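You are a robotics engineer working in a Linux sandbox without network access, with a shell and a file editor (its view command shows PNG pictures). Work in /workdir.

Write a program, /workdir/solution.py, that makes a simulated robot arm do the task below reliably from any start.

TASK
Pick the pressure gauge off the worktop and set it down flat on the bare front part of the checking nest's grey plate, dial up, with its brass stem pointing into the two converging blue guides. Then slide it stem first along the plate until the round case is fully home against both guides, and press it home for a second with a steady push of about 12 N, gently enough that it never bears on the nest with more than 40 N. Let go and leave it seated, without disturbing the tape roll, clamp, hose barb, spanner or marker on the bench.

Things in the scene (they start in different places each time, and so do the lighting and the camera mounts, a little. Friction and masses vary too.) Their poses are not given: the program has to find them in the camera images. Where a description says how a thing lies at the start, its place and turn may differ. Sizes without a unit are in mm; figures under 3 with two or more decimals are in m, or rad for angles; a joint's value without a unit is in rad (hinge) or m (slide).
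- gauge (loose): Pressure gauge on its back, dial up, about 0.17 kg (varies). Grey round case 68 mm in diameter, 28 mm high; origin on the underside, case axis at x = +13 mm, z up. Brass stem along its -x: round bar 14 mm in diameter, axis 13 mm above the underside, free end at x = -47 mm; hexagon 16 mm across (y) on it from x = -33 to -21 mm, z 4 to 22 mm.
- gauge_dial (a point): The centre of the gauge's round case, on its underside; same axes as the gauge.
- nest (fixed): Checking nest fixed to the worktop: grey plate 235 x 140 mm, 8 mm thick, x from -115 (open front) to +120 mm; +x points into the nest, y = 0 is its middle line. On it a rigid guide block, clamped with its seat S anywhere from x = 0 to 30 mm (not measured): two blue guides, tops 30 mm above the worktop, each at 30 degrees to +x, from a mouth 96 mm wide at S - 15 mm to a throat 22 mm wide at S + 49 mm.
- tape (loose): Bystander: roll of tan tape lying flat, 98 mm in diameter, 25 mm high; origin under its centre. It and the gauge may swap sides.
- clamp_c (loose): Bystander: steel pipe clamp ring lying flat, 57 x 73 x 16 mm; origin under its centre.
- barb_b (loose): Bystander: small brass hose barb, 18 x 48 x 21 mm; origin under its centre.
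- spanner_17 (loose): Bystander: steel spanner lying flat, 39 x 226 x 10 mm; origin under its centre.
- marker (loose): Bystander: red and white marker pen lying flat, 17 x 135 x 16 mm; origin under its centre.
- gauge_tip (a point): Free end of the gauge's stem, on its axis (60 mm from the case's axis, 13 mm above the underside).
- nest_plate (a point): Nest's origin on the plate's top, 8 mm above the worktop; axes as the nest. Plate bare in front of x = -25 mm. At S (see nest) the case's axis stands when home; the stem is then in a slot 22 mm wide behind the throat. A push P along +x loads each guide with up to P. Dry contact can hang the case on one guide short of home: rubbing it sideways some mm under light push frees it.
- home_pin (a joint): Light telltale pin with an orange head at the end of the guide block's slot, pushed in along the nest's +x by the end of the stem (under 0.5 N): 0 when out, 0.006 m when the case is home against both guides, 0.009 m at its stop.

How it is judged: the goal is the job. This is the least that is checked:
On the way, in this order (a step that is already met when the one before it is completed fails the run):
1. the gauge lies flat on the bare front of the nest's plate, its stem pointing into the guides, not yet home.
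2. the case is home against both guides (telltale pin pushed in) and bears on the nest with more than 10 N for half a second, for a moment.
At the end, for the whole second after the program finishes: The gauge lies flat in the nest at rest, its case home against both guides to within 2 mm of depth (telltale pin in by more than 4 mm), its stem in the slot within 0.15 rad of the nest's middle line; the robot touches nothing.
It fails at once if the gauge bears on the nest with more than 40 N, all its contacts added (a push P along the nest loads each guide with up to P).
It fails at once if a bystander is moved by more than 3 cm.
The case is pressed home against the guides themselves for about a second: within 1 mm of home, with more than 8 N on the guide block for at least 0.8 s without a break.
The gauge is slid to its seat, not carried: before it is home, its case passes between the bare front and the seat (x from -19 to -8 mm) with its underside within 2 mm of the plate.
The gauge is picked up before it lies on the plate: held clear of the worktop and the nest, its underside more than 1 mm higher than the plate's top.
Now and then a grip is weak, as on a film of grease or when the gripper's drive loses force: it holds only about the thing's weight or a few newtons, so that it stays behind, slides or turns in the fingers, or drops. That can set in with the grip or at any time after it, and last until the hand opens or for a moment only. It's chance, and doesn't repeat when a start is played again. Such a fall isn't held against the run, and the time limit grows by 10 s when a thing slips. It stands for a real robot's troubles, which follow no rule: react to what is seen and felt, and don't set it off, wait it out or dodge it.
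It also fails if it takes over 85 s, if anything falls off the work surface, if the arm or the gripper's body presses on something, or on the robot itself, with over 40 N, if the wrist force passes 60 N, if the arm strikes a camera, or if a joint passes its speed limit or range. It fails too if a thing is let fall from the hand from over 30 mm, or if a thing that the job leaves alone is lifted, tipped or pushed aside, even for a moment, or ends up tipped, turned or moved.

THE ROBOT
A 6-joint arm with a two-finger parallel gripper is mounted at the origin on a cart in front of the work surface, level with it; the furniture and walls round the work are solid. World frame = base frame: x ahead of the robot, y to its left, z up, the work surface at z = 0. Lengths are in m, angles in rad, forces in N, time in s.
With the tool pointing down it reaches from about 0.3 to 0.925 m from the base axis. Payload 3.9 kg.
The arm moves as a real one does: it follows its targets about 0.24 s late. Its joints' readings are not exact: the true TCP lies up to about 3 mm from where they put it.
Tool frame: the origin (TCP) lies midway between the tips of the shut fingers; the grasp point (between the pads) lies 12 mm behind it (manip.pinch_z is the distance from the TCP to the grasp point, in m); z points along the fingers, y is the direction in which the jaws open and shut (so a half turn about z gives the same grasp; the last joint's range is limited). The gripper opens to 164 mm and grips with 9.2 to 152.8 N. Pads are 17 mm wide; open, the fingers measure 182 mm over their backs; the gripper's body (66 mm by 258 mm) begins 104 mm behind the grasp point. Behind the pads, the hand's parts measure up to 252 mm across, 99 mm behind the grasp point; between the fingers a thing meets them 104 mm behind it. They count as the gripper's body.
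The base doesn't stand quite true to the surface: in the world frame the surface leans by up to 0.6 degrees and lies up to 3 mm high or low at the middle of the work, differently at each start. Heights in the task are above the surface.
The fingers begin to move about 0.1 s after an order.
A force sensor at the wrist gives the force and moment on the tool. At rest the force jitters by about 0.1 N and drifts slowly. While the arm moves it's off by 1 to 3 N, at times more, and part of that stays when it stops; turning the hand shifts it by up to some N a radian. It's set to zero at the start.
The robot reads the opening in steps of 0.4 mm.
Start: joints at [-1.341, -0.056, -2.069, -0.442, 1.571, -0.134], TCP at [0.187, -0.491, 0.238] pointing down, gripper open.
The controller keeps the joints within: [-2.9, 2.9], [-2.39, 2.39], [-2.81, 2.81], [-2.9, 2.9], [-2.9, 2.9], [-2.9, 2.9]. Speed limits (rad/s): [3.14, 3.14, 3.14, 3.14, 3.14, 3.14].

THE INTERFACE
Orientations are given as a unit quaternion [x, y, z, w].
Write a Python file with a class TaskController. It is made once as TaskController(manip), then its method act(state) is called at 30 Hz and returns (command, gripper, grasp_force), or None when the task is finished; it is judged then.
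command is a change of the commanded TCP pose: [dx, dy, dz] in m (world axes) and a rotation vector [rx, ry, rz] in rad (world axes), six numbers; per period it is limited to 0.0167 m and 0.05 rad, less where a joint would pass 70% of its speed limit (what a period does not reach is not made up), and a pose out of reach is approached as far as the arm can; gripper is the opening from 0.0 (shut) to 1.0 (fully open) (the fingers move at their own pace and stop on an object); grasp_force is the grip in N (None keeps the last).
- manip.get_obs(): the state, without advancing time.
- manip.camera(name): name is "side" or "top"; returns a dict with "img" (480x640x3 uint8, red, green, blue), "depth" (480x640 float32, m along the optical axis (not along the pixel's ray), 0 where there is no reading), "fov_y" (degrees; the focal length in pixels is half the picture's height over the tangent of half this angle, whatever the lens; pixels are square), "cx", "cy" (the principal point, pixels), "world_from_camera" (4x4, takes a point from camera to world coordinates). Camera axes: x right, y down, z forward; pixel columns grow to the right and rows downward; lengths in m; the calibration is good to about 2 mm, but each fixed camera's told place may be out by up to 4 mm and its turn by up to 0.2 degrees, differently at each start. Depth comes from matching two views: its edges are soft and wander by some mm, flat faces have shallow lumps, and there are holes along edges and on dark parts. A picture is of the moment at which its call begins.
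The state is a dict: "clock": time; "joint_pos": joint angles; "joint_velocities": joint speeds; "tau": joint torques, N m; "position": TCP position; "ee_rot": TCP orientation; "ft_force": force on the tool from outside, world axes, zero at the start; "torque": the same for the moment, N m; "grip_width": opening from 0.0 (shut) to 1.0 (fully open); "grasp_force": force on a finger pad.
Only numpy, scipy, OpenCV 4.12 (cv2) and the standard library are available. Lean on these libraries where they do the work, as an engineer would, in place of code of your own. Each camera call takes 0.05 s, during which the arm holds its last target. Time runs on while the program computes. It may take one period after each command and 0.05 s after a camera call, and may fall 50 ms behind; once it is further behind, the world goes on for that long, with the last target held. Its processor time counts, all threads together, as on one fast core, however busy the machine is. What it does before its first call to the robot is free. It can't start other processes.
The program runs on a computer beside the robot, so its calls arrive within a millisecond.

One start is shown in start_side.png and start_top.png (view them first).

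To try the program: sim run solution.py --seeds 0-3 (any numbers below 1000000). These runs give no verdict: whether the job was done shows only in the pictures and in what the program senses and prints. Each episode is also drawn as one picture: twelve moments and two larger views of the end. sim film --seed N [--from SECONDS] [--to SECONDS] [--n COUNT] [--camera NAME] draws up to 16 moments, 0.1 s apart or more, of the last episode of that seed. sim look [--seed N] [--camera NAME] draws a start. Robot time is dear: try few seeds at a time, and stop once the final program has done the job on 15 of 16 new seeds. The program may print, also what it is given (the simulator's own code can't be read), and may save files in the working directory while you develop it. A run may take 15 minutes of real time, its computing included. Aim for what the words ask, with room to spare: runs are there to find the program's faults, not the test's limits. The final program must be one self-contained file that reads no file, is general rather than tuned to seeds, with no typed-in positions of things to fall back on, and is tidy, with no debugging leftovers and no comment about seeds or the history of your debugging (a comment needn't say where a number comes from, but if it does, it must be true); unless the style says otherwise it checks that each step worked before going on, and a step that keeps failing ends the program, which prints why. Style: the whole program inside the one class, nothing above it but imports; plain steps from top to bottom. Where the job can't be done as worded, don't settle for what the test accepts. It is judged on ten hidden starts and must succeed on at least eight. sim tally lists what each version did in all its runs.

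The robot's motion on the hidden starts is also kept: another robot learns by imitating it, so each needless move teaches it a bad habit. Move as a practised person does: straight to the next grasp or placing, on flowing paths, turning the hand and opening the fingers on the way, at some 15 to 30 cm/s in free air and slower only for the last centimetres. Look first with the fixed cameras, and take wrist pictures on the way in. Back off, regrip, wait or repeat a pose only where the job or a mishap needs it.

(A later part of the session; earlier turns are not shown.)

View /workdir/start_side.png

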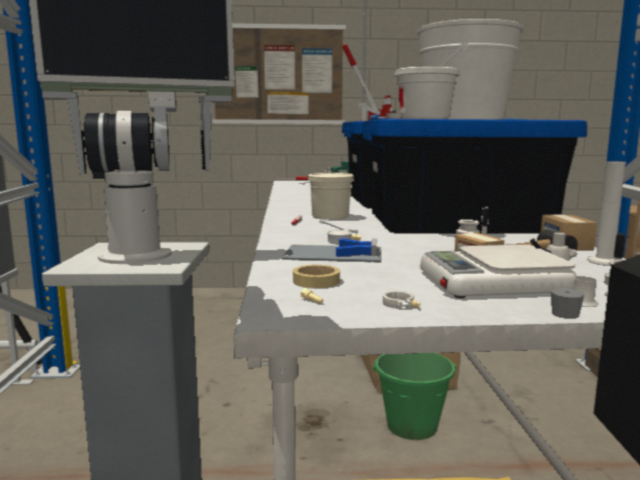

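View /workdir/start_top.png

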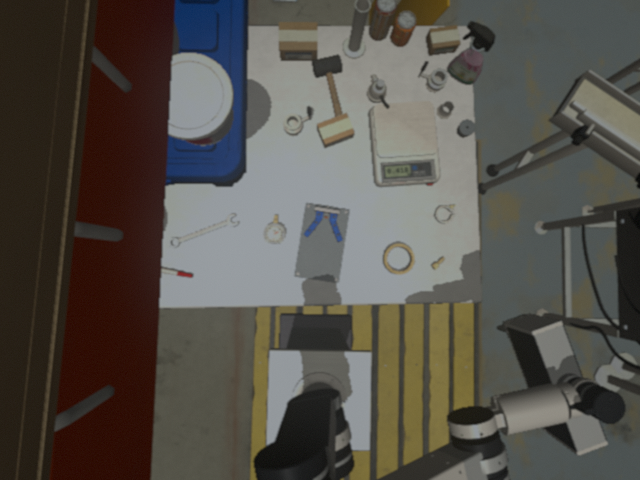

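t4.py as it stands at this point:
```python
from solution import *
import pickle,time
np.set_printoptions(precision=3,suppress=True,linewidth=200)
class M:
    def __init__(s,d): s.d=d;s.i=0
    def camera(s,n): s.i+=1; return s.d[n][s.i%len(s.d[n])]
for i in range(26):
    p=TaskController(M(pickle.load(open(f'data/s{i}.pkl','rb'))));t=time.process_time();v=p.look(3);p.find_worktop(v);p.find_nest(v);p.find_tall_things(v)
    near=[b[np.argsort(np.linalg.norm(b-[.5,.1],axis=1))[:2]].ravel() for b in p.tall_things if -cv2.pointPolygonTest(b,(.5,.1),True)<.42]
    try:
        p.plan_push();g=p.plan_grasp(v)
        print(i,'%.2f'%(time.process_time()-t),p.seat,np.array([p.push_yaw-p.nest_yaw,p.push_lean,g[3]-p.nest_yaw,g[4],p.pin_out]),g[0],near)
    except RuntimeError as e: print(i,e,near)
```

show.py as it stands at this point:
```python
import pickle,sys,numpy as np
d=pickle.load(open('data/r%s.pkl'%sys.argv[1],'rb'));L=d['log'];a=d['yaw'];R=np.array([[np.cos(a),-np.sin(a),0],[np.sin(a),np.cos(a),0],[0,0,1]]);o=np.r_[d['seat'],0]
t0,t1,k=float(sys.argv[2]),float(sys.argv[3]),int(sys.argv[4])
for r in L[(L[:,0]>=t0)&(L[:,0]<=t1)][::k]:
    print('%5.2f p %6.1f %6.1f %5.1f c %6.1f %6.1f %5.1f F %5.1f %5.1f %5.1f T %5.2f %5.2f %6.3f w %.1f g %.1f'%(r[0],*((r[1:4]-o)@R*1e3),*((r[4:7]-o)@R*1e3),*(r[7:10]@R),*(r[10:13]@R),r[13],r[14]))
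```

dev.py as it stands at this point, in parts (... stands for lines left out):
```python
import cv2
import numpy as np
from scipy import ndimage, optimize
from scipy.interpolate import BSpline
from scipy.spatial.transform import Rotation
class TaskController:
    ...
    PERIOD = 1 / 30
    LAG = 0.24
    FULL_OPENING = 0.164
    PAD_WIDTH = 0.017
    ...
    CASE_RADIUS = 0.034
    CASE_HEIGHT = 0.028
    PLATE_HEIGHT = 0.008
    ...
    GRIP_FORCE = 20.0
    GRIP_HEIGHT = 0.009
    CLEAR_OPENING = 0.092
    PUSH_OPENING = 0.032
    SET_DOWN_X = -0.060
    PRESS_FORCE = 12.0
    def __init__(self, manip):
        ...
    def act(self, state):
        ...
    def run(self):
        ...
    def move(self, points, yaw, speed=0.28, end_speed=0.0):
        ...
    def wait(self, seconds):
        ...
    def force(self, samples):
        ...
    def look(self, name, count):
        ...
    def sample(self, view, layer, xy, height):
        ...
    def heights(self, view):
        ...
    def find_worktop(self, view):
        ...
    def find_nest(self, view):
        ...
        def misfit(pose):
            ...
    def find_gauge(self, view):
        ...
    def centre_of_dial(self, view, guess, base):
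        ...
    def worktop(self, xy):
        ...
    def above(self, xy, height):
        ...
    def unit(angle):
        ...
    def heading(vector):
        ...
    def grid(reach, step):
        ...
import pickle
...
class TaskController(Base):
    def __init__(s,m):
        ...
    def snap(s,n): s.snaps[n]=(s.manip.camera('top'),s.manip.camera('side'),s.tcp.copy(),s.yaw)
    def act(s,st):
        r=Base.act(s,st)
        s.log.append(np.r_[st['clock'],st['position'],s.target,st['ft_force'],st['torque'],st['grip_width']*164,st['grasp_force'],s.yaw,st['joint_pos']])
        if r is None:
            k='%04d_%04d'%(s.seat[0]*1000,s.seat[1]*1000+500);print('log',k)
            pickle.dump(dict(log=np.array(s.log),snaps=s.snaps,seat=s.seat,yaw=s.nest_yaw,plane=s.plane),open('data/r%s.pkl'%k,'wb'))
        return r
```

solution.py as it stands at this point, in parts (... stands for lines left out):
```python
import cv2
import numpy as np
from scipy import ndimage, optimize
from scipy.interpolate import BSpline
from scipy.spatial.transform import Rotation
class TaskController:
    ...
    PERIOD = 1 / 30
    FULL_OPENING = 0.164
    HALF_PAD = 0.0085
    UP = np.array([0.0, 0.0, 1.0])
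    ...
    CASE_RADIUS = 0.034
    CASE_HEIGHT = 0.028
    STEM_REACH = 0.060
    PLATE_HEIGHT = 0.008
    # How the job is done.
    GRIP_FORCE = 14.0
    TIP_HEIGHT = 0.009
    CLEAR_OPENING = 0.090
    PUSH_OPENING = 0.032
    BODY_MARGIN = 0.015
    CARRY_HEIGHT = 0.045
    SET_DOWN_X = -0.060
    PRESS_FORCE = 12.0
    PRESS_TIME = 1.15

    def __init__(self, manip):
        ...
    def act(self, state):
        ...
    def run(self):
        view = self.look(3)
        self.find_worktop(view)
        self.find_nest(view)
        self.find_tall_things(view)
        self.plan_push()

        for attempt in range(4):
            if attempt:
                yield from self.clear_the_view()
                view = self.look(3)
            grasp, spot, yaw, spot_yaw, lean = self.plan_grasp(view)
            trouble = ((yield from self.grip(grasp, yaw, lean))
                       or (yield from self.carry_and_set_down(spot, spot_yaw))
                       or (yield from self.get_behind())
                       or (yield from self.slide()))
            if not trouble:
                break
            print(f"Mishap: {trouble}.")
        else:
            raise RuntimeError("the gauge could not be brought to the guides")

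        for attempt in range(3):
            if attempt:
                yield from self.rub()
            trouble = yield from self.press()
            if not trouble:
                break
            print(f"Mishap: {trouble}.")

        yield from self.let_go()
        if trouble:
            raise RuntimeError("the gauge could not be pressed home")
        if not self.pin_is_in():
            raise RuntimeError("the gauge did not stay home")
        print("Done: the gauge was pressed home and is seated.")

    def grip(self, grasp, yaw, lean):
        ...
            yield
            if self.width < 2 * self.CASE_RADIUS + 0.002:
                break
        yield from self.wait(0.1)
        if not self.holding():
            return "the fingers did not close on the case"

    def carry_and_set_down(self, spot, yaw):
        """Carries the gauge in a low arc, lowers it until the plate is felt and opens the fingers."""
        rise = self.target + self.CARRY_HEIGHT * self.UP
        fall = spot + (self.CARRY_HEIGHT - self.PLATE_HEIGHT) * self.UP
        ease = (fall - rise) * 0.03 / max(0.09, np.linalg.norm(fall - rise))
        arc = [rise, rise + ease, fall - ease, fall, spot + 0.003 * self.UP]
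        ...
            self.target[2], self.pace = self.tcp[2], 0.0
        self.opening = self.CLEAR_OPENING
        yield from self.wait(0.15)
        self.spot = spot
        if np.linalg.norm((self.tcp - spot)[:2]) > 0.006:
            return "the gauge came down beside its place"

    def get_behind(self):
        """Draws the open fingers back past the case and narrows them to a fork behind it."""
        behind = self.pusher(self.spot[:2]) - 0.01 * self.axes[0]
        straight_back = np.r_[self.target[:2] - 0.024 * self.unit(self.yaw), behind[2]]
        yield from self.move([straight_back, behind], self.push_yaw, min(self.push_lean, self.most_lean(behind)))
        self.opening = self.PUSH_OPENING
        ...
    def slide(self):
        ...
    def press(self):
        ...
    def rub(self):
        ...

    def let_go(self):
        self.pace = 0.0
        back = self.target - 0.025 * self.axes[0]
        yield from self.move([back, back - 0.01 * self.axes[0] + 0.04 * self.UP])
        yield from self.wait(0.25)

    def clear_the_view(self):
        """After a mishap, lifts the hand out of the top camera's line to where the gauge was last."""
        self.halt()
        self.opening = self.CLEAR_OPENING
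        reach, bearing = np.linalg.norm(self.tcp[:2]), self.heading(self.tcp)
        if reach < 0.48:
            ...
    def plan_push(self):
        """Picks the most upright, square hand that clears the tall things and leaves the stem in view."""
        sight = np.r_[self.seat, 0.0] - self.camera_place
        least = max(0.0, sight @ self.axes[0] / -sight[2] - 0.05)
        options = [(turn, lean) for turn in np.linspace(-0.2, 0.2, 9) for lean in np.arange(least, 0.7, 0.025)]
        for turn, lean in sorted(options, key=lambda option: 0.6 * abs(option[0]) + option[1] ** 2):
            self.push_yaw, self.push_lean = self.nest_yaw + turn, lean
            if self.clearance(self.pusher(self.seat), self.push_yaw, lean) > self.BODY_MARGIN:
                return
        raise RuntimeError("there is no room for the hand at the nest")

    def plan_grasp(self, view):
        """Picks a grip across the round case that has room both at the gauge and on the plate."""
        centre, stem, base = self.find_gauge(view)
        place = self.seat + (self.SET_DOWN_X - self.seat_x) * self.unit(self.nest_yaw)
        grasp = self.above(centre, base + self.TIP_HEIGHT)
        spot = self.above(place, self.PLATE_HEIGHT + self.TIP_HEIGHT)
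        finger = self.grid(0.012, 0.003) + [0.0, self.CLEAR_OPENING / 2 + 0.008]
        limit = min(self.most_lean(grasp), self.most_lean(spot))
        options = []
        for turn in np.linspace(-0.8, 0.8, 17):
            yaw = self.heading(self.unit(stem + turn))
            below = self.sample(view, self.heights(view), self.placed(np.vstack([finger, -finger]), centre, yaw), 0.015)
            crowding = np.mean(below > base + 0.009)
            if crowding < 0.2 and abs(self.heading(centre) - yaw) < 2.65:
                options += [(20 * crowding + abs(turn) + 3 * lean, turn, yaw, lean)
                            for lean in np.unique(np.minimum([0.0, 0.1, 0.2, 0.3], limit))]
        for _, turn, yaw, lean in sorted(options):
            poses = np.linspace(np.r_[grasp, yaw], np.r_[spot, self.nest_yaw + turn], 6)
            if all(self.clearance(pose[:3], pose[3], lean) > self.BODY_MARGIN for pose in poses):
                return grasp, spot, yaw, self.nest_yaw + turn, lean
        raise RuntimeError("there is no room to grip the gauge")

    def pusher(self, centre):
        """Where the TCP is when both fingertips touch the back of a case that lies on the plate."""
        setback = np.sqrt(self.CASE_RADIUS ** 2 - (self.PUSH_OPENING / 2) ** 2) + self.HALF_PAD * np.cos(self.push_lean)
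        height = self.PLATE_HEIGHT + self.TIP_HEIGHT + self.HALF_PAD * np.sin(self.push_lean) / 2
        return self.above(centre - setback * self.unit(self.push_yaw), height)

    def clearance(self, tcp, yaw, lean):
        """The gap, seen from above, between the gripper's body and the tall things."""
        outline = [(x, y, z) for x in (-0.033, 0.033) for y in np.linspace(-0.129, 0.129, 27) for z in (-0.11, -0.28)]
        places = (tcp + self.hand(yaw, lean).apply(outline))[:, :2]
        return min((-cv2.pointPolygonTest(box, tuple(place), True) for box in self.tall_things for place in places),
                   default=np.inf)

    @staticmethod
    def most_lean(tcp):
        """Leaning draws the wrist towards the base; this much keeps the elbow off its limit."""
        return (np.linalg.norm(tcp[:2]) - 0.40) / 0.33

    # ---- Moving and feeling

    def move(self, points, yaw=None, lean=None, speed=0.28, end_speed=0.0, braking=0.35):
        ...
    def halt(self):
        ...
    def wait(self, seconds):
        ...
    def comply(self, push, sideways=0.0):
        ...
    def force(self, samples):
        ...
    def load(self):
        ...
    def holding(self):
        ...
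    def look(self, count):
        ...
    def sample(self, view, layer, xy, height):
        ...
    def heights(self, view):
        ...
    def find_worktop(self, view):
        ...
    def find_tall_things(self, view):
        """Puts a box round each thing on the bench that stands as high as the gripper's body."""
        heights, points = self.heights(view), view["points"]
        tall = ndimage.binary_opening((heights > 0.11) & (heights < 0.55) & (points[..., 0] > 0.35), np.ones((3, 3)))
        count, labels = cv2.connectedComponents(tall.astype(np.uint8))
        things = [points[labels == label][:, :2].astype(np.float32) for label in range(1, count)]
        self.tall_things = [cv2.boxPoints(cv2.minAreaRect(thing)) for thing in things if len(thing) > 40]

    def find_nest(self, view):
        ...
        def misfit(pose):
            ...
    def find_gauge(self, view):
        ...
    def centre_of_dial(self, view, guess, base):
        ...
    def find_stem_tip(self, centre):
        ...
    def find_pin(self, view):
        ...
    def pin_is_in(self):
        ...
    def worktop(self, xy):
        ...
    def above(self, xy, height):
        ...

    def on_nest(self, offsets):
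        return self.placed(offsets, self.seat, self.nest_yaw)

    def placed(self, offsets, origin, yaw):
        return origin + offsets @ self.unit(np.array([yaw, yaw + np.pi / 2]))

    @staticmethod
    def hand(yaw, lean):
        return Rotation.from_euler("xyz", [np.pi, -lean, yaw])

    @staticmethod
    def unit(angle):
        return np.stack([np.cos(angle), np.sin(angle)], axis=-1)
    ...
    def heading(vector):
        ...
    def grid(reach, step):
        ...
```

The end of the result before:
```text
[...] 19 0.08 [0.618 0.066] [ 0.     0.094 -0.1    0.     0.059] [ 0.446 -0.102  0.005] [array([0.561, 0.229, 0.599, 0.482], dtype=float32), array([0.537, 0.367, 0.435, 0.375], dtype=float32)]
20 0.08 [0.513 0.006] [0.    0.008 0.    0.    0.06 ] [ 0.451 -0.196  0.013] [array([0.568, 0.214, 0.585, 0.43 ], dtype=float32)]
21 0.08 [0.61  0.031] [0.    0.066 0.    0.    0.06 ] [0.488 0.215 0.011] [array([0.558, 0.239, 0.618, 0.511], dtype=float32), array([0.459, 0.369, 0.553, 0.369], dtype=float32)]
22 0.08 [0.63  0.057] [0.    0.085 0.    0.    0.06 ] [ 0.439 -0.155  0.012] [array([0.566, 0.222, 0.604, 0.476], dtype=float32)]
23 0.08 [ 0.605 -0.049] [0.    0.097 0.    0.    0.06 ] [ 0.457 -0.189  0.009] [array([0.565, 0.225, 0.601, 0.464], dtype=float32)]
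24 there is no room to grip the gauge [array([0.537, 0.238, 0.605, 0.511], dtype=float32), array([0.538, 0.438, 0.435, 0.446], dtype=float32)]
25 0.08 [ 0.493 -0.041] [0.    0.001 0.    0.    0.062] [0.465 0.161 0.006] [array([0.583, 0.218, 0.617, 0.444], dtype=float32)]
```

```bash
cd /workdir; python3 - <<'E'
s=open('solution.py').read()
s=s.replace('''        tall = ndimage.binary_opening((heights > 0.11) & (heights < 0.55) & (points[..., 0] > 0.35), np.ones((3, 3)))
''','''        flat = cv2.morphologyEx(heights, cv2.MORPH_GRADIENT, np.ones((3, 3))) < 0.025
        tall = flat & (heights > 0.11) & (heights < 0.55) & (points[..., 0] > 0.35)
''').replace("Puts a box round each thing on the bench that stands as high as the gripper's body.","Puts a box round each top face on the bench that is as high as the gripper's body.")
open('solution.py','w').write(s)
E
python3 t4.py | sed 's/, dtype=float32//g;s/array//g'
```

```text
0 0.09 [ 0.574 -0.008] [0.    0.058 0.    0.    0.06 ] [0.501 0.223 0.011] [([0.607, 0.21 , 0.611, 0.405]), ([0.68 , 0.212, 0.678, 0.344])]
1 0.11 [0.648 0.088] [0.05  0.203 0.    0.    0.06 ] [ 0.401 -0.314  0.011] [([0.606, 0.213, 0.607, 0.453]), ([0.677, 0.219, 0.677, 0.385]), ([0.531, 0.502, 0.462, 0.504])]
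2 0.09 [0.512 0.072] [0.    0.011 0.    0.    0.06 ] [ 0.488 -0.322  0.007] [([0.6  , 0.21 , 0.612, 0.431]), ([0.672, 0.216, 0.679, 0.371])]
3 0.10 [0.615 0.026] [0.    0.091 0.    0.    0.059] [0.348 0.262 0.007] [([0.597, 0.21 , 0.606, 0.437]), ([0.671, 0.208, 0.666, 0.371])]
4 0.39 [0.646 0.109] [0.2   0.461 0.4   0.    0.059] [0.376 0.187 0.01 ] [([0.602, 0.212, 0.609, 0.455]), ([0.64 , 0.303, 0.762, 0.179]), ([0.453, 0.498, 0.542, 0.501])]
5 0.09 [0.566 0.106] [0.    0.056 0.    0.    0.06 ] [0.397 0.267 0.01 ] [([0.605, 0.202, 0.609, 0.41 ]), ([0.674, 0.209, 0.676, 0.35 ])]
6 0.09 [ 0.509 -0.051] [0.    0.001 0.    0.    0.06 ] [0.466 0.314 0.01 ] [([0.609, 0.208, 0.608, 0.477]), ([0.643, 0.318, 0.749, 0.179]), ([0.437, 0.499, 0.563, 0.499])]
7 0.09 [0.595 0.047] [0.    0.069 0.    0.    0.06 ] [ 0.421 -0.156  0.008] [([0.597, 0.209, 0.606, 0.411]), ([0.671, 0.212, 0.671, 0.349])]
8 0.08 [ 0.618 -0.006] [0.    0.093 0.    0.    0.06 ] [0.391 0.271 0.009] [([0.605, 0.207, 0.608, 0.4  ]), ([0.677, 0.213, 0.675, 0.342]), ([0.712, 0.243, 0.719, 0.246])]
9 0.08 [0.53  0.096] [0.    0.037 0.    0.    0.06 ] [ 0.446 -0.129  0.011] [([0.601, 0.216, 0.616, 0.445]), ([0.678, 0.219, 0.683, 0.383]), ([0.484, 0.503, 0.535, 0.503])]
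10 0.08 [ 0.531 -0.087] [0.    0.031 0.    0.    0.06 ] [0.423 0.215 0.012] [([0.61 , 0.21 , 0.613, 0.409]), ([0.677, 0.214, 0.679, 0.353])]
11 0.08 [ 0.583 -0.018] [0.    0.084 0.    0.    0.06 ] [0.433 0.29  0.007] [([0.592, 0.213, 0.602, 0.455]), ([0.633, 0.3  , 0.761, 0.178]), ([0.71 , 0.242, 0.68 , 0.28 ]), ([0.537, 0.497, 0.448, 0.497])]
12 0.08 [ 0.64  -0.016] [0.    0.121 0.    0.    0.059] [ 0.383 -0.199  0.008] [([0.598, 0.213, 0.605, 0.44 ]), ([0.677, 0.213, 0.669, 0.372]), ([0.708, 0.245, 0.716, 0.249])]
13 0.08 [ 0.554 -0.058] [0.    0.037 0.1   0.    0.06 ] [0.571 0.149 0.01 ] [([0.602, 0.21 , 0.61 , 0.501]), ([0.71 , 0.19 , 0.654, 0.359]), ([0.724, 0.234, 0.689, 0.281]), ([0.433, 0.498, 0.581, 0.503])]
14 0.08 [0.572 0.059] [0.    0.075 0.    0.    0.06 ] [ 0.546 -0.165  0.01 ] [([0.597, 0.211, 0.602, 0.496]), ([0.709, 0.193, 0.641, 0.356]), ([0.427, 0.505, 0.565, 0.507])]
15 0.08 [0.54  0.005] [0.    0.044 0.    0.    0.06 ] [0.417 0.195 0.01 ] [([0.603, 0.205, 0.597, 0.501]), ([0.64 , 0.268, 0.792, 0.179]), ([0.569, 0.497, 0.423, 0.501])]
16 0.08 [0.493 0.049] [0.    0.007 0.    0.    0.06 ] [ 0.427 -0.208  0.013] [([0.607, 0.202, 0.606, 0.43 ]), ([0.679, 0.208, 0.668, 0.362]), ([0.688, 0.274, 0.717, 0.237])]
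17 0.08 [0.591 0.005] [0.   0.07 0.   0.   0.06] [ 0.399 -0.309  0.005] [([0.589, 0.217, 0.607, 0.433]), ([0.668, 0.214, 0.671, 0.368])]
18 0.22 [0.616 0.099] [0.15  0.324 0.1   0.    0.06 ] [ 0.425 -0.326  0.005] [([0.592, 0.218, 0.607, 0.453]), ([0.716, 0.189, 0.644, 0.348]), ([0.459, 0.502, 0.54 , 0.503])]
19 0.08 [0.618 0.066] [ 0.     0.094 -0.1    0.     0.059] [ 0.446 -0.102  0.005] [([0.6  , 0.216, 0.608, 0.458]), ([0.638, 0.316, 0.752, 0.183]), ([0.722, 0.236, 0.682, 0.293]), ([0.462, 0.503, 0.539, 0.507])]
20 0.08 [0.513 0.006] [0.    0.008 0.    0.    0.06 ] [ 0.451 -0.196  0.013] [([0.606, 0.207, 0.607, 0.394]), ([0.668, 0.217, 0.672, 0.346])]
21 0.08 [0.61  0.031] [0.    0.066 0.    0.    0.06 ] [0.488 0.215 0.011] [([0.615, 0.213, 0.612, 0.454]), ([0.686, 0.215, 0.676, 0.385]), ([0.466, 0.507, 0.541, 0.506])]
22 0.08 [0.63  0.057] [0.    0.085 0.    0.    0.06 ] [ 0.439 -0.155  0.012] [([0.604, 0.211, 0.609, 0.418]), ([0.675, 0.212, 0.676, 0.361])]
23 0.08 [ 0.605 -0.049] [0.    0.097 0.    0.    0.06 ] [ 0.457 -0.189  0.009] [([0.608, 0.208, 0.61 , 0.4  ]), ([0.675, 0.213, 0.674, 0.346])]
24 0.08 [ 0.505 -0.068] [0.    0.008 0.    0.    0.059] [0.524 0.289 0.013] [([0.601, 0.21 , 0.6  , 0.456]), ([0.73 , 0.183, 0.635, 0.328]), ([0.535, 0.5  , 0.448, 0.509])]
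25 0.10 [ 0.493 -0.041] [0.    0.001 0.    0.    0.062] [0.465 0.161 0.006] [([0.614, 0.209, 0.616, 0.381]), ([0.678, 0.215, 0.675, 0.331])]
```

```bash
cd /workdir; python3 - <<'E'
s=open('solution.py').read()
s=s.replace("BODY_MARGIN = 0.015","BODY_MARGIN = 0.02")
s=s.replace("self.clearance(self.pusher(self.seat), self.push_yaw, lean) > self.BODY_MARGIN","self.has_room(self.pusher(self.seat), self.push_yaw, lean)")
s=s.replace("self.clearance(pose[:3], pose[3], lean) > self.BODY_MARGIN","self.has_room(pose[:3], pose[3], lean)")
a=s.index("    def clearance");b=s.index("    @staticmethod\n    def most_lean")
s=s[:a]+'''    def has_room(self, tcp, yaw, lean):
        """Whether the gripper's body, seen from above, keeps its margin from the tall things."""
        corners = [(x, y, z) for x in (-0.033, 0.033) for y in (-0.129, 0.129) for z in (-0.11, -0.28)]
        places = (tcp + self.hand(yaw, lean).apply(corners))[:, None, :2]
        grown = places + self.BODY_MARGIN * self.unit(np.arange(12) * np.pi / 6)
        outline = cv2.convexHull(grown.reshape(-1, 2).astype(np.float32))
        return all(cv2.intersectConvexConvex(1000 * outline, 1000 * box)[0] <= 0 for box in self.tall_things)

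'''+s[b:]
open('solution.py','w').write(s)
E
python3 t4.py | cut -c1-62 | awk '$2>0' | sed -n '2p;5p;14p;19p;20p;23p;25p'
cat > wrap.txt <<'E'

import pickle
np.set_printoptions(precision=1,suppress=True,linewidth=200)
Base=TaskController
class TaskController(Base):
    def __init__(s,m):
        Base.__init__(s,m); s.log=[]; s.snaps=[]; s.notes=[]; s.loads=[]
        for n in('grip','carry_and_set_down','get_behind','slide','press','rub','let_go','clear_the_view'):
            def w(*a,f=getattr(s,n),n=n):
                s.notes.append('%s@%.1f'%(n[:6],s.t)); return f(*a)
            setattr(s,n,w)
    def look(s,n):
        v=Base.look(s,n); s.snaps.append({k:v[k] for k in('img','depth','fov_y','cx','cy','world_from_camera')}); return v
    def find_stem_tip(s,c):
        r=Base.find_stem_tip(s,c); s.notes.append('tip %s'%(None if r is None else (r-[(c-s.seat)@s.axes[0,:2]+.06,0])*1e3)); return r
    def find_pin(s,v):
        r=Base.find_pin(s,v)
        if hasattr(s,'pin_out'): s.notes.append('PIN %.1f'%((r-s.pin_out)*1e3))
        return r
    def comply(s,*a):
        s.loads.append(s.load()); s.err=s.axes@(s.tcp-s.pusher(s.seat))*1e3; Base.comply(s,*a)
    def act(s,st):
        s.t=st['clock'];r=Base.act(s,st)
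        s.log.append(np.r_[st['clock'],st['position'],s.target,st['ft_force'],st['torque'],st['grip_width']*164,st['grasp_force'],s.yaw,st['joint_pos']])
        if r is None:
            k='%04d_%04d'%(s.seat[0]*1000,s.seat[1]*1000+500);L=np.array(s.log);print('log',k,*s.notes)
            if s.loads: F=np.array(s.loads);print('  load max',F.max(0),'min',F.min(0),'hold',F[-30:].mean(0),'err',s.err,'q3 %.2f lean %.2f'%(L[:,18].min(),s.push_lean))
            pickle.dump(dict(log=L,snaps=s.snaps,seat=s.seat,yaw=s.nest_yaw,plane=s.plane),open('data/r%s.pkl'%k,'wb'))
        return r
E
cat solution.py wrap.txt > dev.py; for s in 1 4 16; do sim run dev.py --seeds $s; done
```

```text
1 0.08 [0.648 0.088] [0.    0.303 0.1   0.    0.06 ] [ 0.401 -
4 0.09 [0.646 0.109] [0.2   0.511 0.4   0.    0.059] [0.376 0.
13 0.07 [ 0.554 -0.058] [0.    0.037 0.2   0.    0.06 ] [0.571
18 0.08 [0.616 0.099] [0.2   0.324 0.1   0.    0.06 ] [ 0.425 
19 0.08 [0.618 0.066] [ 0.15   0.094 -0.6    0.     0.059] [ 0
22 0.07 [0.63  0.057] [0.    0.085 0.    0.    0.06 ] [ 0.439 
24 0.07 [ 0.505 -0.068] [0.    0.008 0.    0.    0.059] [0.524
seed 1: ran (17.02 s)
  peaks (forces smoothed over 0.04 s; joint_speed as a share of its limit): {'wrist_N': 14.53, 'joint_speed': 0.45}
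  printed:
    Done: the gauge was pressed home and is seated.
    log 0647_0588 grip@0.0 carry_@3.0 get_be@6.1 tip [0.  5.1] slide@7.0 tip [-4.   1.1] press@8.8 PIN 7.5 let_go@14.7 PIN 7.0
      load max [12.5  5.   0.2] min [-0.5  0.1 -7.7] hold [10.7  0.3 -2.1] err [ 6.5 -5.9  0. ] q3 -2.48 lean 0.18
seed 1 drawn, picture: /workdir/pics/film_29_1.png
1 run
seed 4: ran (15.61 s, 0.06 s of it while the program computed)
  peaks (forces smoothed over 0.04 s; joint_speed as a share of its limit): {'wrist_N': 12.39, 'joint_speed': 0.65}
  printed:
    Done: the gauge was pressed home and is seated.
    log 0645_0609 grip@0.0 carry_@4.4 get_be@6.6 tip [-4.   1.9] slide@7.7 tip [-6.5  4.2] press@9.8 PIN 8.8 let_go@13.3 PIN 8.3
      load max [11.8  0.2  0.4] min [-0.1 -5.4 -2.7] hold [11.5 -1.1 -2.2] err [ 8.4 -1.4 -0.2] q3 -2.66 lean 0.56
seed 4 drawn, picture: /workdir/pics/film_30_4.png
1 run
seed 16: stopped at 14.32 s: the force at the wrist passed 60 N (14.32 s)
  peaks (forces smoothed over 0.04 s; joint_speed as a share of its limit): {'wrist_N': 60.35, 'joint_speed': 0.3}
  printed:
    Mishap: the gauge slipped out of the fingers.
    Mishap: the gauge came down beside its place.
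seed 16 drawn, picture: /workdir/pics/film_31_16.png
1 run
```

```bash
cd /workdir; sim film --seed 16 --from 2.5 --to 14.3 --n 16 --camera side; python3 show.py 0647_0588 5.2 15.2 4; echo; python3 show.py 0645_0609 6 13.6 4
```

View /workdir/pics/film_31_16.png

```text
picture: /workdir/pics/part_0_16.png
 5.22 p  -72.9   -5.2  37.7 c  -69.0    0.0  21.1 F   1.2   2.4  -2.2 T  0.11 -0.08  0.015 w 67.6 g 14.0
 5.35 p  -70.6   -1.8  28.0 c  -69.0   -0.0  20.2 F   0.2   0.4  -2.4 T  0.04 -0.03  0.008 w 67.6 g 14.0
 5.48 p  -69.6   -0.8  23.2 c  -69.0    0.0  19.2 F   0.5   1.3  -2.1 T  0.02 -0.01  0.012 w 67.6 g 14.0
 5.62 p  -68.9   -0.4  21.2 c  -69.0    0.0  18.3 F   0.2   1.4  -1.8 T  0.02 -0.00  0.013 w 67.6 g 14.0
 5.75 p  -68.5   -0.3  20.1 c  -69.0    0.0  17.4 F   0.5   1.4  -1.7 T  0.00  0.00  0.006 w 67.6 g 14.0
 5.88 p  -68.3   -0.2  19.1 c  -69.0    0.0  16.4 F   0.2   1.1  -1.8 T  0.00 -0.00  0.014 w 67.6 g 14.0
 6.02 p  -68.1   -0.3  18.4 c  -69.0    0.0  18.4 F  -1.1   1.8   4.3 T -0.00  0.31  0.001 w 67.6 g 14.0
 6.15 p  -68.1   -0.3  18.1 c  -71.3   -0.2  18.5 F   0.5   1.0  -0.1 T -0.01 -0.01  0.022 w 72.8 g 0.0
 6.28 p  -69.8   -0.0  17.7 c  -85.3   -1.5  18.8 F   1.2   1.1  -0.4 T  0.00 -0.10  0.020 w 87.9 g 0.0
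 6.42 p  -75.4   -0.4  18.1 c -102.7   -2.9  19.1 F   3.3   1.9  -0.3 T  0.04 -0.22  0.019 w 89.9 g 0.0
 6.55 p  -86.8   -1.8  17.6 c -113.6   -3.6  19.2 F   0.5   2.2   0.7 T -0.02  0.19  0.028 w 89.9 g 0.0
 6.68 p -100.8   -2.9  17.4 c -117.2   -3.8  19.2 F  -2.0   0.1  -0.3 T -0.04  0.46  0.025 w 89.9 g 0.0
 6.82 p -110.4   -3.4  18.5 c -117.2   -3.8  19.2 F  -0.5   1.4  -1.1 T -0.03  0.49  0.020 w 88.3 g 0.0
 6.95 p -114.3   -3.6  19.3 c -116.4   -3.9  19.2 F  -0.3   1.4   0.4 T -0.04  0.44  0.020 w 71.6 g 0.0
 7.13 p -115.7   -3.8  19.5 c -108.9   -4.4  19.2 F   0.6   0.9   0.6 T -0.06  0.37  0.011 w 44.2 g 0.0
 7.27 p -113.5   -4.2  19.2 c -100.9   -4.9  19.2 F  -0.3   0.5  -0.1 T -0.03  0.46  0.029 w 33.0 g 0.0
 7.40 p -107.1   -5.1  19.3 c  -92.9   -5.5  19.2 F   0.0   0.6   0.1 T -0.04  0.42  0.021 w 32.2 g 0.0
 7.53 p  -99.6   -5.4  19.2 c  -84.9   -6.0  19.2 F  -0.5   1.0  -0.3 T -0.01  0.53  0.048 w 31.8 g 0.2
 7.67 p  -91.7   -5.6  19.3 c  -77.2   -6.4  19.1 F  -0.4  -0.0  -0.2 T -0.03  0.53  0.033 w 31.8 g 0.2
 7.85 p  -81.9   -6.2  19.3 c  -69.2   -6.5  19.0 F  -0.6   1.7  -0.3 T -0.03  0.53  0.027 w 31.8 g 0.2
 7.98 p  -75.2   -6.4  19.3 c  -61.6   -6.5  18.9 F  -0.2   1.0   0.6 T -0.04  0.52  0.024 w 31.8 g 0.2
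 8.12 p  -67.8   -6.5  19.2 c  -55.0   -6.6  18.8 F   0.1   1.3   0.0 T -0.04  0.50  0.016 w 31.8 g 0.2
 8.25 p  -60.7   -6.6  19.1 c  -49.6   -6.6  18.8 F  -0.7   1.5  -0.3 T -0.03  0.50  0.029 w 31.8 g 0.2
 8.38 p  -54.4   -6.7  19.0 c  -45.3   -6.7  18.7 F  -0.1   1.1   0.4 T -0.04  0.49  0.027 w 31.8 g 0.2
 8.52 p  -49.1   -6.7  18.9 c  -42.0   -6.7  18.6 F  -0.3   1.3  -0.1 T -0.04  0.50  0.024 w 31.8 g 0.2
 8.65 p  -44.8   -6.8  18.9 c  -39.9   -6.7  18.6 F  -0.2   1.1  -0.3 T -0.04  0.50  0.012 w 31.8 g 0.2
 8.78 p  -41.7   -6.8  18.8 c  -39.1   -6.7  18.6 F   0.4   1.3  -0.4 T -0.04  0.50  0.038 w 31.8 g 0.2
 8.92 p  -39.6   -6.8  18.8 c  -38.6   -6.7  18.6 F  -0.6   1.3  -0.2 T -0.04  0.50  0.017 w 31.8 g 0.2
 9.05 p  -38.6   -6.8  18.8 c  -38.2   -6.7  18.6 F   0.1   1.0  -0.4 T -0.04  0.55  0.020 w 31.8 g 0.2
 9.18 p  -38.0   -6.9  18.7 c  -37.7   -6.7  18.6 F  -0.4   0.5  -0.0 T -0.11  0.65  0.010 w 31.8 g 0.4
 9.32 p  -37.5   -7.0  18.7 c  -37.3   -6.8  18.6 F  -1.0   0.7  -0.2 T -0.20  0.76 -0.002 w 31.8 g 0.6
 9.45 p  -37.1   -7.1  18.7 c  -36.9   -6.8  18.6 F  -1.5   0.0   0.0 T -0.31  0.87 -0.029 w 31.8 g 0.9
 9.58 p  -36.7   -7.2  18.7 c  -36.5   -6.9  18.6 F  -2.0  -0.3   0.2 T -0.45  1.01 -0.065 w 31.8 g 1.2
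 9.72 p  -36.3   -7.3  18.7 c  -36.1   -7.0  18.6 F  -2.3  -1.0   0.3 T -0.60  1.16 -0.093 w 31.8 g 1.6
 9.85 p  -35.9   -7.4  18.7 c  -35.8   -7.1  18.7 F  -3.4  -1.6   0.3 T -0.75  1.33 -0.121 w 31.8 g 2.0
 9.98 p  -35.6   -7.5  18.7 c  -35.5   -7.2  18.7 F  -4.0  -2.1  -0.0 T -0.93  1.50 -0.170 w 31.8 g 2.4
10.12 p  -35.3   -7.6  18.7 c  -35.2   -7.4  18.7 F  -4.2  -2.7   0.2 T -0.99  1.56 -0.180 w 31.8 g 2.6
10.25 p  -35.0   -7.7  18.6 c  -34.9   -7.6  18.7 F  -4.3  -3.0   0.3 T -1.06  1.66 -0.196 w 32.2 g 2.8
10.38 p  -34.7   -7.8  18.6 c  -34.6   -7.8  18.7 F  -4.5  -3.2   0.5 T -1.13  1.72 -0.217 w 32.2 g 3.0
10.52 p  -34.5   -8.0  18.6 c  -34.3   -8.0  18.7 F  -4.7  -3.4   0.7 T -1.18  1.78 -0.216 w 32.2 g 3.2
10.65 p  -34.3   -8.1  18.6 c  -34.0   -8.2  18.8 F  -5.0  -3.5   0.6 T -1.26  1.86 -0.256 w 32.2 g 3.3
10.78 p  -34.0   -8.2  18.6 c  -33.8   -8.5  18.8 F  -5.2  -3.5   0.5 T -1.33  1.93 -0.268 w 32.2 g 3.5
10.92 p  -33.8   -8.3  18.6 c  -33.5   -8.7  18.8 F  -4.9  -3.5   0.4 T -1.28  1.88 -0.255 w 32.2 g 3.4
11.05 p  -33.5   -8.5  18.7 c  -33.3   -8.9  18.8 F  -4.7  -3.2   0.3 T -1.21  1.81 -0.225 w 32.2 g 3.2
11.18 p  -33.2   -8.7  18.7 c  -33.0   -9.1  18.8 F  -4.4  -3.0   0.1 T -1.14  1.74 -0.216 w 32.2 g 3.1
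11.32 p  -32.9   -8.9  18.7 c  -32.7   -9.3  18.8 F  -4.2  -2.8  -0.0 T -1.07  1.67 -0.215 w 32.2 g 2.9
11.45 p  -32.6   -9.1  18.8 c  -32.4   -9.5  18.8 F  -3.9  -3.0  -0.2 T -1.04  1.62 -0.200 w 32.2 g 2.8
11.58 p  -32.2   -9.3  18.8 c  -32.1   -9.7  18.8 F  -3.7  -2.7  -0.2 T -1.01  1.58 -0.189 w 32.2 g 2.7
11.72 p  -32.1   -9.5  18.7 c  -31.8   -9.9  18.8 F  -5.1  -2.4   0.1 T -0.86  1.86 -0.159 w 32.2 g 3.1
11.85 p  -32.0   -9.5  18.5 c  -31.5  -10.0  18.9 F  -7.1  -1.9   1.4 T -0.72  2.29 -0.127 w 31.8 g 3.8
11.98 p  -31.9   -9.6  18.5 c  -31.4  -10.2  18.9 F  -8.8  -1.5   2.6 T -0.59  2.73 -0.095 w 31.8 g 4.6
12.12 p  -31.8   -9.6  18.4 c  -31.3  -10.3  19.0 F -10.3  -1.0   3.7 T -0.47  3.08 -0.063 w 31.8 g 5.2
12.25 p  -31.7   -9.6  18.4 c  -31.3  -10.4  19.1 F -11.3  -0.5   4.5 T -0.38  3.30 -0.033 w 31.8 g 5.6
12.38 p  -31.7   -9.7  18.4 c  -31.2  -10.5  19.3 F -12.0  -0.5   5.3 T -0.31  3.42 -0.011 w 31.8 g 5.8
12.52 p  -31.7   -9.7  18.3 c  -31.2  -10.5  19.4 F -12.4   0.0   6.3 T -0.24  3.45  0.003 w 31.8 g 5.9
12.65 p  -31.7   -9.7  18.3 c  -31.3  -10.6  19.6 F -12.4   0.3   7.0 T -0.20  3.44  0.008 w 31.8 g 5.9
12.78 p  -31.7   -9.7  18.3 c  -31.3  -10.6  19.8 F -12.4   0.4   7.5 T -0.16  3.37  0.024 w 31.8 g 5.9
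12.92 p  -31.7   -9.8  18.4 c  -31.3  -10.7  20.0 F -11.4   0.4   6.2 T -0.16  3.17  0.018 w 31.8 g 5.4
13.05 p  -31.8   -9.7  18.4 c  -31.2  -10.7  20.1 F -10.3   0.3   4.6 T -0.19  2.96  0.011 w 31.8 g 5.0
13.18 p  -31.8   -9.7  18.5 c  -31.1  -10.8  20.3 F  -9.4   0.4   3.2 T -0.18  2.83  0.006 w 31.8 g 4.7
13.32 p  -31.8   -9.8  18.5 c  -31.0  -10.8  20.3 F  -9.1   0.5   2.7 T -0.17  2.80  0.016 w 31.8 g 4.5
13.45 p  -31.8   -9.8  18.6 c  -30.9  -10.8  20.4 F  -9.2   0.3   2.3 T -0.14  2.85  0.022 w 31.8 g 4.6
13.58 p  -31.8   -9.7  18.6 c  -30.8  -10.9  20.5 F  -9.8   0.6   2.3 T -0.12  2.95  0.024 w 31.8 g 4.7
13.72 p  -31.8   -9.7  18.5 c  -30.7  -10.9  20.5 F -10.3   0.7   2.2 T -0.10  3.05  0.030 w 31.8 g 4.9
13.85 p  -31.8   -9.8  18.5 c  -30.7  -10.9  20.6 F -10.4   0.9   2.1 T -0.07  3.17  0.037 w 31.8 g 5.1
13.98 p  -31.7   -9.8  18.6 c  -30.6  -10.9  20.7 F -10.6   1.0   2.3 T -0.07  3.24  0.048 w 31.8 g 5.2
14.12 p  -31.7   -9.7  18.6 c  -30.5  -10.9  20.7 F -10.8   0.9   2.0 T -0.06  3.30  0.064 w 31.8 g 5.3
14.25 p  -31.7   -9.7  18.6 c  -30.5  -11.0  20.8 F -10.9   1.1   2.0 T -0.05  3.34  0.048 w 31.8 g 5.3
14.38 p  -31.8   -9.8  18.5 c  -30.5  -11.0  20.9 F -11.2   1.0   1.7 T -0.05  3.38  0.055 w 31.8 g 5.3
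14.52 p  -31.7   -9.7  18.6 c  -30.4  -11.0  20.9 F -11.2   1.1   1.5 T -0.05  3.38  0.060 w 31.8 g 5.4
14.65 p  -31.7   -9.8  18.6 c  -30.4  -11.0  20.9 F -11.1   0.9   1.4 T -0.05  3.39  0.056 w 31.8 g 5.4
14.83 p  -31.7   -9.8  18.6 c  -35.0  -11.0  21.3 F -11.0   1.1   1.1 T -0.05  3.40  0.053 w 31.8 g 5.4
14.97 p  -32.1   -9.8  19.3 c  -49.9  -11.0  29.1 F  -2.8   0.5  -1.7 T -0.12  1.38  0.016 w 31.8 g 2.0
15.10 p  -37.8  -10.1  23.8 c  -60.0  -11.0  44.7 F   0.4   0.1  -0.2 T -0.04  0.35  0.026 w 31.8 g 0.0

 6.01 p  -83.0    0.3  26.3 c  -80.0   -0.0  18.4 F   1.4  -0.4  -3.0 T  0.00 -0.08  0.005 w 67.6 g 14.0
 6.14 p  -81.2   -0.0  21.5 c  -80.0   -0.0  17.5 F   1.3   0.2  -2.9 T -0.01 -0.05  0.007 w 67.6 g 14.0
 6.28 p  -80.3   -0.1  19.5 c  -80.0   -0.0  16.6 F   0.9  -0.1  -1.7 T -0.01 -0.04  0.012 w 67.6 g 14.0
 6.41 p  -79.9   -0.3  18.2 c  -80.0   -0.0  15.6 F   1.3  -0.1  -1.7 T -0.02 -0.02  0.012 w 67.6 g 14.0
 6.54 p  -79.2   -0.2  17.8 c  -80.0   -0.0  17.8 F  -0.0   0.3   5.8 T -0.19  0.19 -0.022 w 67.6 g 14.0
 6.67 p  -79.4   -0.3  17.5 c  -84.0   -2.0  18.0 F   1.3   0.1   0.5 T  0.01 -0.07  0.016 w 76.8 g 0.0
 6.81 p  -80.3   -1.1  18.0 c  -92.0   -5.2  18.3 F   1.7   1.1  -0.6 T  0.05 -0.16  0.014 w 89.1 g 0.0
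 6.94 p  -84.0   -3.0  18.7 c -100.3   -7.3  18.6 F   2.7   1.5   1.5 T  0.00 -0.07  0.018 w 89.9 g 0.0
 7.08 p  -89.6   -5.2  17.2 c -108.8   -8.3  18.8 F   0.8  -0.7   0.4 T -0.14  0.19  0.001 w 89.9 g 0.0
 7.21 p  -95.8   -6.7  15.6 c -117.4   -8.4  18.9 F   1.1  -0.8   0.1 T -0.17  0.45  0.004 w 89.9 g 0.0
 7.34 p -103.9   -7.8  15.4 c -125.1   -7.6  18.9 F   0.7   0.3  -0.2 T -0.19  0.76 -0.011 w 89.9 g 0.0
 7.47 p -113.2   -8.1  16.8 c -126.5   -7.4  18.9 F  -0.3   0.4   0.3 T -0.20  0.88 -0.001 w 89.9 g 0.0
 7.61 p -119.2   -7.9  18.3 c -126.5   -7.4  18.9 F   0.2   0.3   0.3 T -0.18  0.89  0.002 w 85.1 g 0.0
 7.79 p -122.3   -7.7  19.1 c -124.1   -7.4  18.9 F   1.4   0.3  -0.2 T -0.17  0.85 -0.002 w 59.3 g 0.0
 7.92 p -122.8   -7.5  19.0 c -116.1   -7.6  18.9 F   1.4   0.7   0.1 T -0.16  0.79  0.013 w 39.4 g 0.0
 8.06 p -119.5   -7.0  18.9 c -108.1   -7.9  18.9 F   1.3   0.2   0.2 T -0.17  0.86  0.021 w 32.6 g 0.0
 8.19 p -112.6   -6.9  18.9 c -100.1   -8.1  18.9 F   0.7  -0.9  -0.1 T -0.22  1.00 -0.002 w 32.2 g 0.1
 8.32 p -105.0   -7.0  18.7 c  -92.1   -8.3  18.9 F   0.1   0.8  -0.4 T -0.23  1.17  0.022 w 31.8 g 0.1
 8.51 p  -94.7   -7.6  18.3 c  -84.5   -8.6  18.9 F  -0.7   0.1  -1.0 T -0.25  1.24  0.022 w 31.8 g 0.1
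 8.64 p  -87.9   -8.2  19.0 c  -76.5   -9.0  18.8 F   0.6  -0.5  -0.4 T -0.26  1.27  0.006 w 31.8 g 0.2
 8.78 p  -81.1   -8.6  18.4 c  -68.5   -9.5  18.7 F   0.5   0.4   0.6 T -0.23  1.24  0.021 w 31.8 g 0.2
 8.91 p  -73.4   -9.1  18.4 c  -60.6  -10.0  18.6 F   0.4   0.7   0.5 T -0.24  1.22  0.019 w 31.8 g 0.2
 9.04 p  -65.4   -9.5  18.5 c  -53.6  -10.4  18.5 F  -0.2  -0.2   0.8 T -0.25  1.24  0.019 w 31.8 g 0.2
 9.18 p  -57.9   -9.9  18.5 c  -47.7  -10.7  18.5 F  -0.3   0.2   0.7 T -0.23  1.24  0.017 w 31.8 g 0.2
 9.31 p  -51.1  -10.3  18.4 c  -42.9  -11.0  18.4 F   0.4   0.3   0.4 T -0.25  1.23  0.006 w 31.8 g 0.2
 9.44 p  -45.3  -10.6  18.4 c  -39.1  -11.2  18.4 F   0.8   0.5   0.6 T -0.25  1.23  0.010 w 31.8 g 0.2
 9.57 p  -40.5  -10.9  18.3 c  -36.5  -11.4  18.3 F   0.7  -0.2   0.8 T -0.25  1.22  0.010 w 31.8 g 0.2
 9.71 p  -36.8  -11.2  18.3 c  -35.1  -11.4  18.3 F   0.5  -0.1   0.6 T -0.24  1.23  0.013 w 31.8 g 0.2
 9.84 p  -34.4  -11.2  18.3 c  -34.6  -11.5  18.3 F  -0.1   0.4   0.5 T -0.14  1.36  0.109 w 31.8 g 0.5
 9.97 p  -33.1  -11.1  18.3 c  -34.2  -11.4  18.3 F  -0.5   0.8   0.7 T -0.04  1.42  0.183 w 31.8 g 0.8
10.11 p  -32.3  -11.2  18.3 c  -33.8  -11.4  18.3 F  -1.2   1.2   0.2 T  0.01  1.52  0.238 w 31.8 g 1.0
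10.24 p  -31.8  -11.0  18.2 c  -33.4  -11.3  18.3 F  -1.9   2.1   0.5 T  0.14  1.66  0.335 w 31.8 g 1.4
10.38 p  -31.4  -10.9  18.1 c  -33.1  -11.2  18.3 F  -2.7   2.2   0.7 T  0.27  1.79  0.445 w 32.2 g 1.7
10.51 p  -31.0  -10.8  18.2 c  -32.8  -11.1  18.3 F  -3.5   2.6   1.0 T  0.40  1.92  0.545 w 32.2 g 2.1
10.64 p  -30.7  -10.7  18.2 c  -32.5  -11.0  18.3 F  -3.9   3.3   1.0 T  0.53  2.06  0.652 w 32.2 g 2.5
10.78 p  -30.4  -10.6  18.2 c  -32.2  -10.8  18.4 F  -4.3   3.4   0.9 T  0.61  2.13  0.708 w 32.2 g 2.6
10.91 p  -30.1  -10.4  18.2 c  -32.0  -10.6  18.4 F  -4.7   4.1   1.1 T  0.68  2.19  0.763 w 32.2 g 2.9
11.04 p  -29.9  -10.3  18.2 c  -31.7  -10.4  18.4 F  -5.1   4.5   1.2 T  0.76  2.27  0.820 w 32.2 g 3.1
11.18 p  -29.6  -10.2  18.2 c  -31.5  -10.2  18.4 F  -5.2   4.7   1.3 T  0.84  2.34  0.890 w 32.2 g 3.3
11.31 p  -29.3  -10.1  18.2 c  -31.2  -10.0  18.4 F  -5.7   5.1   1.2 T  0.93  2.43  0.952 w 32.2 g 3.5
11.44 p  -29.1   -9.9  18.2 c  -31.0   -9.7  18.4 F  -6.0   5.3   1.5 T  0.95  2.46  0.971 w 32.2 g 3.6
11.57 p  -28.9   -9.7  18.2 c  -30.8   -9.5  18.5 F  -5.6   4.9   0.9 T  0.88  2.42  0.920 w 32.2 g 3.4
11.71 p  -28.6   -9.4  18.2 c  -30.6   -9.3  18.5 F  -5.2   4.5   1.0 T  0.75  2.44  0.852 w 32.2 g 3.5
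11.84 p  -28.5   -9.3  18.1 c  -30.4   -9.1  18.5 F  -6.4   3.4   1.6 T  0.57  2.64  0.775 w 32.2 g 4.0
11.97 p  -28.4   -9.2  18.1 c  -30.2   -8.9  18.5 F  -7.5   3.0   2.0 T  0.46  2.87  0.748 w 32.2 g 4.5
12.11 p  -28.2   -9.1  18.1 c  -30.1   -8.8  18.6 F  -8.8   2.2   2.5 T  0.34  3.06  0.700 w 32.2 g 5.1
12.24 p  -28.2   -9.0  18.0 c  -30.0   -8.7  18.6 F  -9.8   2.2   2.7 T  0.25  3.24  0.669 w 32.2 g 5.5
12.38 p  -28.1   -8.9  18.0 c  -30.0   -8.6  18.7 F -10.5   1.5   3.2 T  0.18  3.36  0.642 w 32.2 g 5.8
12.51 p  -28.0   -8.9  18.0 c  -29.9   -8.6  18.8 F -10.7   1.3   3.2 T  0.12  3.46  0.636 w 32.2 g 6.0
12.64 p  -28.0   -8.9  18.0 c  -29.9   -8.5  18.8 F -11.2   1.3   3.0 T  0.08  3.52  0.596 w 32.2 g 6.1
12.78 p  -28.0   -8.9  18.1 c  -29.9   -8.5  18.9 F -11.2   1.1   2.9 T  0.02  3.56  0.585 w 32.2 g 6.1
12.91 p  -28.0   -8.8  18.1 c  -29.9   -8.4  18.9 F -11.3   0.8   2.7 T -0.01  3.59  0.568 w 32.2 g 6.1
13.04 p  -28.0   -8.9  18.1 c  -29.9   -8.4  19.0 F -11.1   0.8   2.6 T -0.02  3.62  0.558 w 32.2 g 6.1
13.18 p  -28.0   -8.9  18.1 c  -29.9   -8.3  19.1 F -11.2   0.6   2.2 T -0.05  3.63  0.544 w 32.2 g 6.1
13.31 p  -28.0   -8.8  18.1 c  -30.6   -8.3  19.1 F -11.3   0.9   2.3 T -0.09  3.66  0.533 w 32.2 g 6.1
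13.49 p  -28.0   -8.8  18.1 c  -41.2   -8.3  21.5 F -11.0   0.4   2.1 T -0.16  3.62  0.481 w 32.2 g 6.0
```

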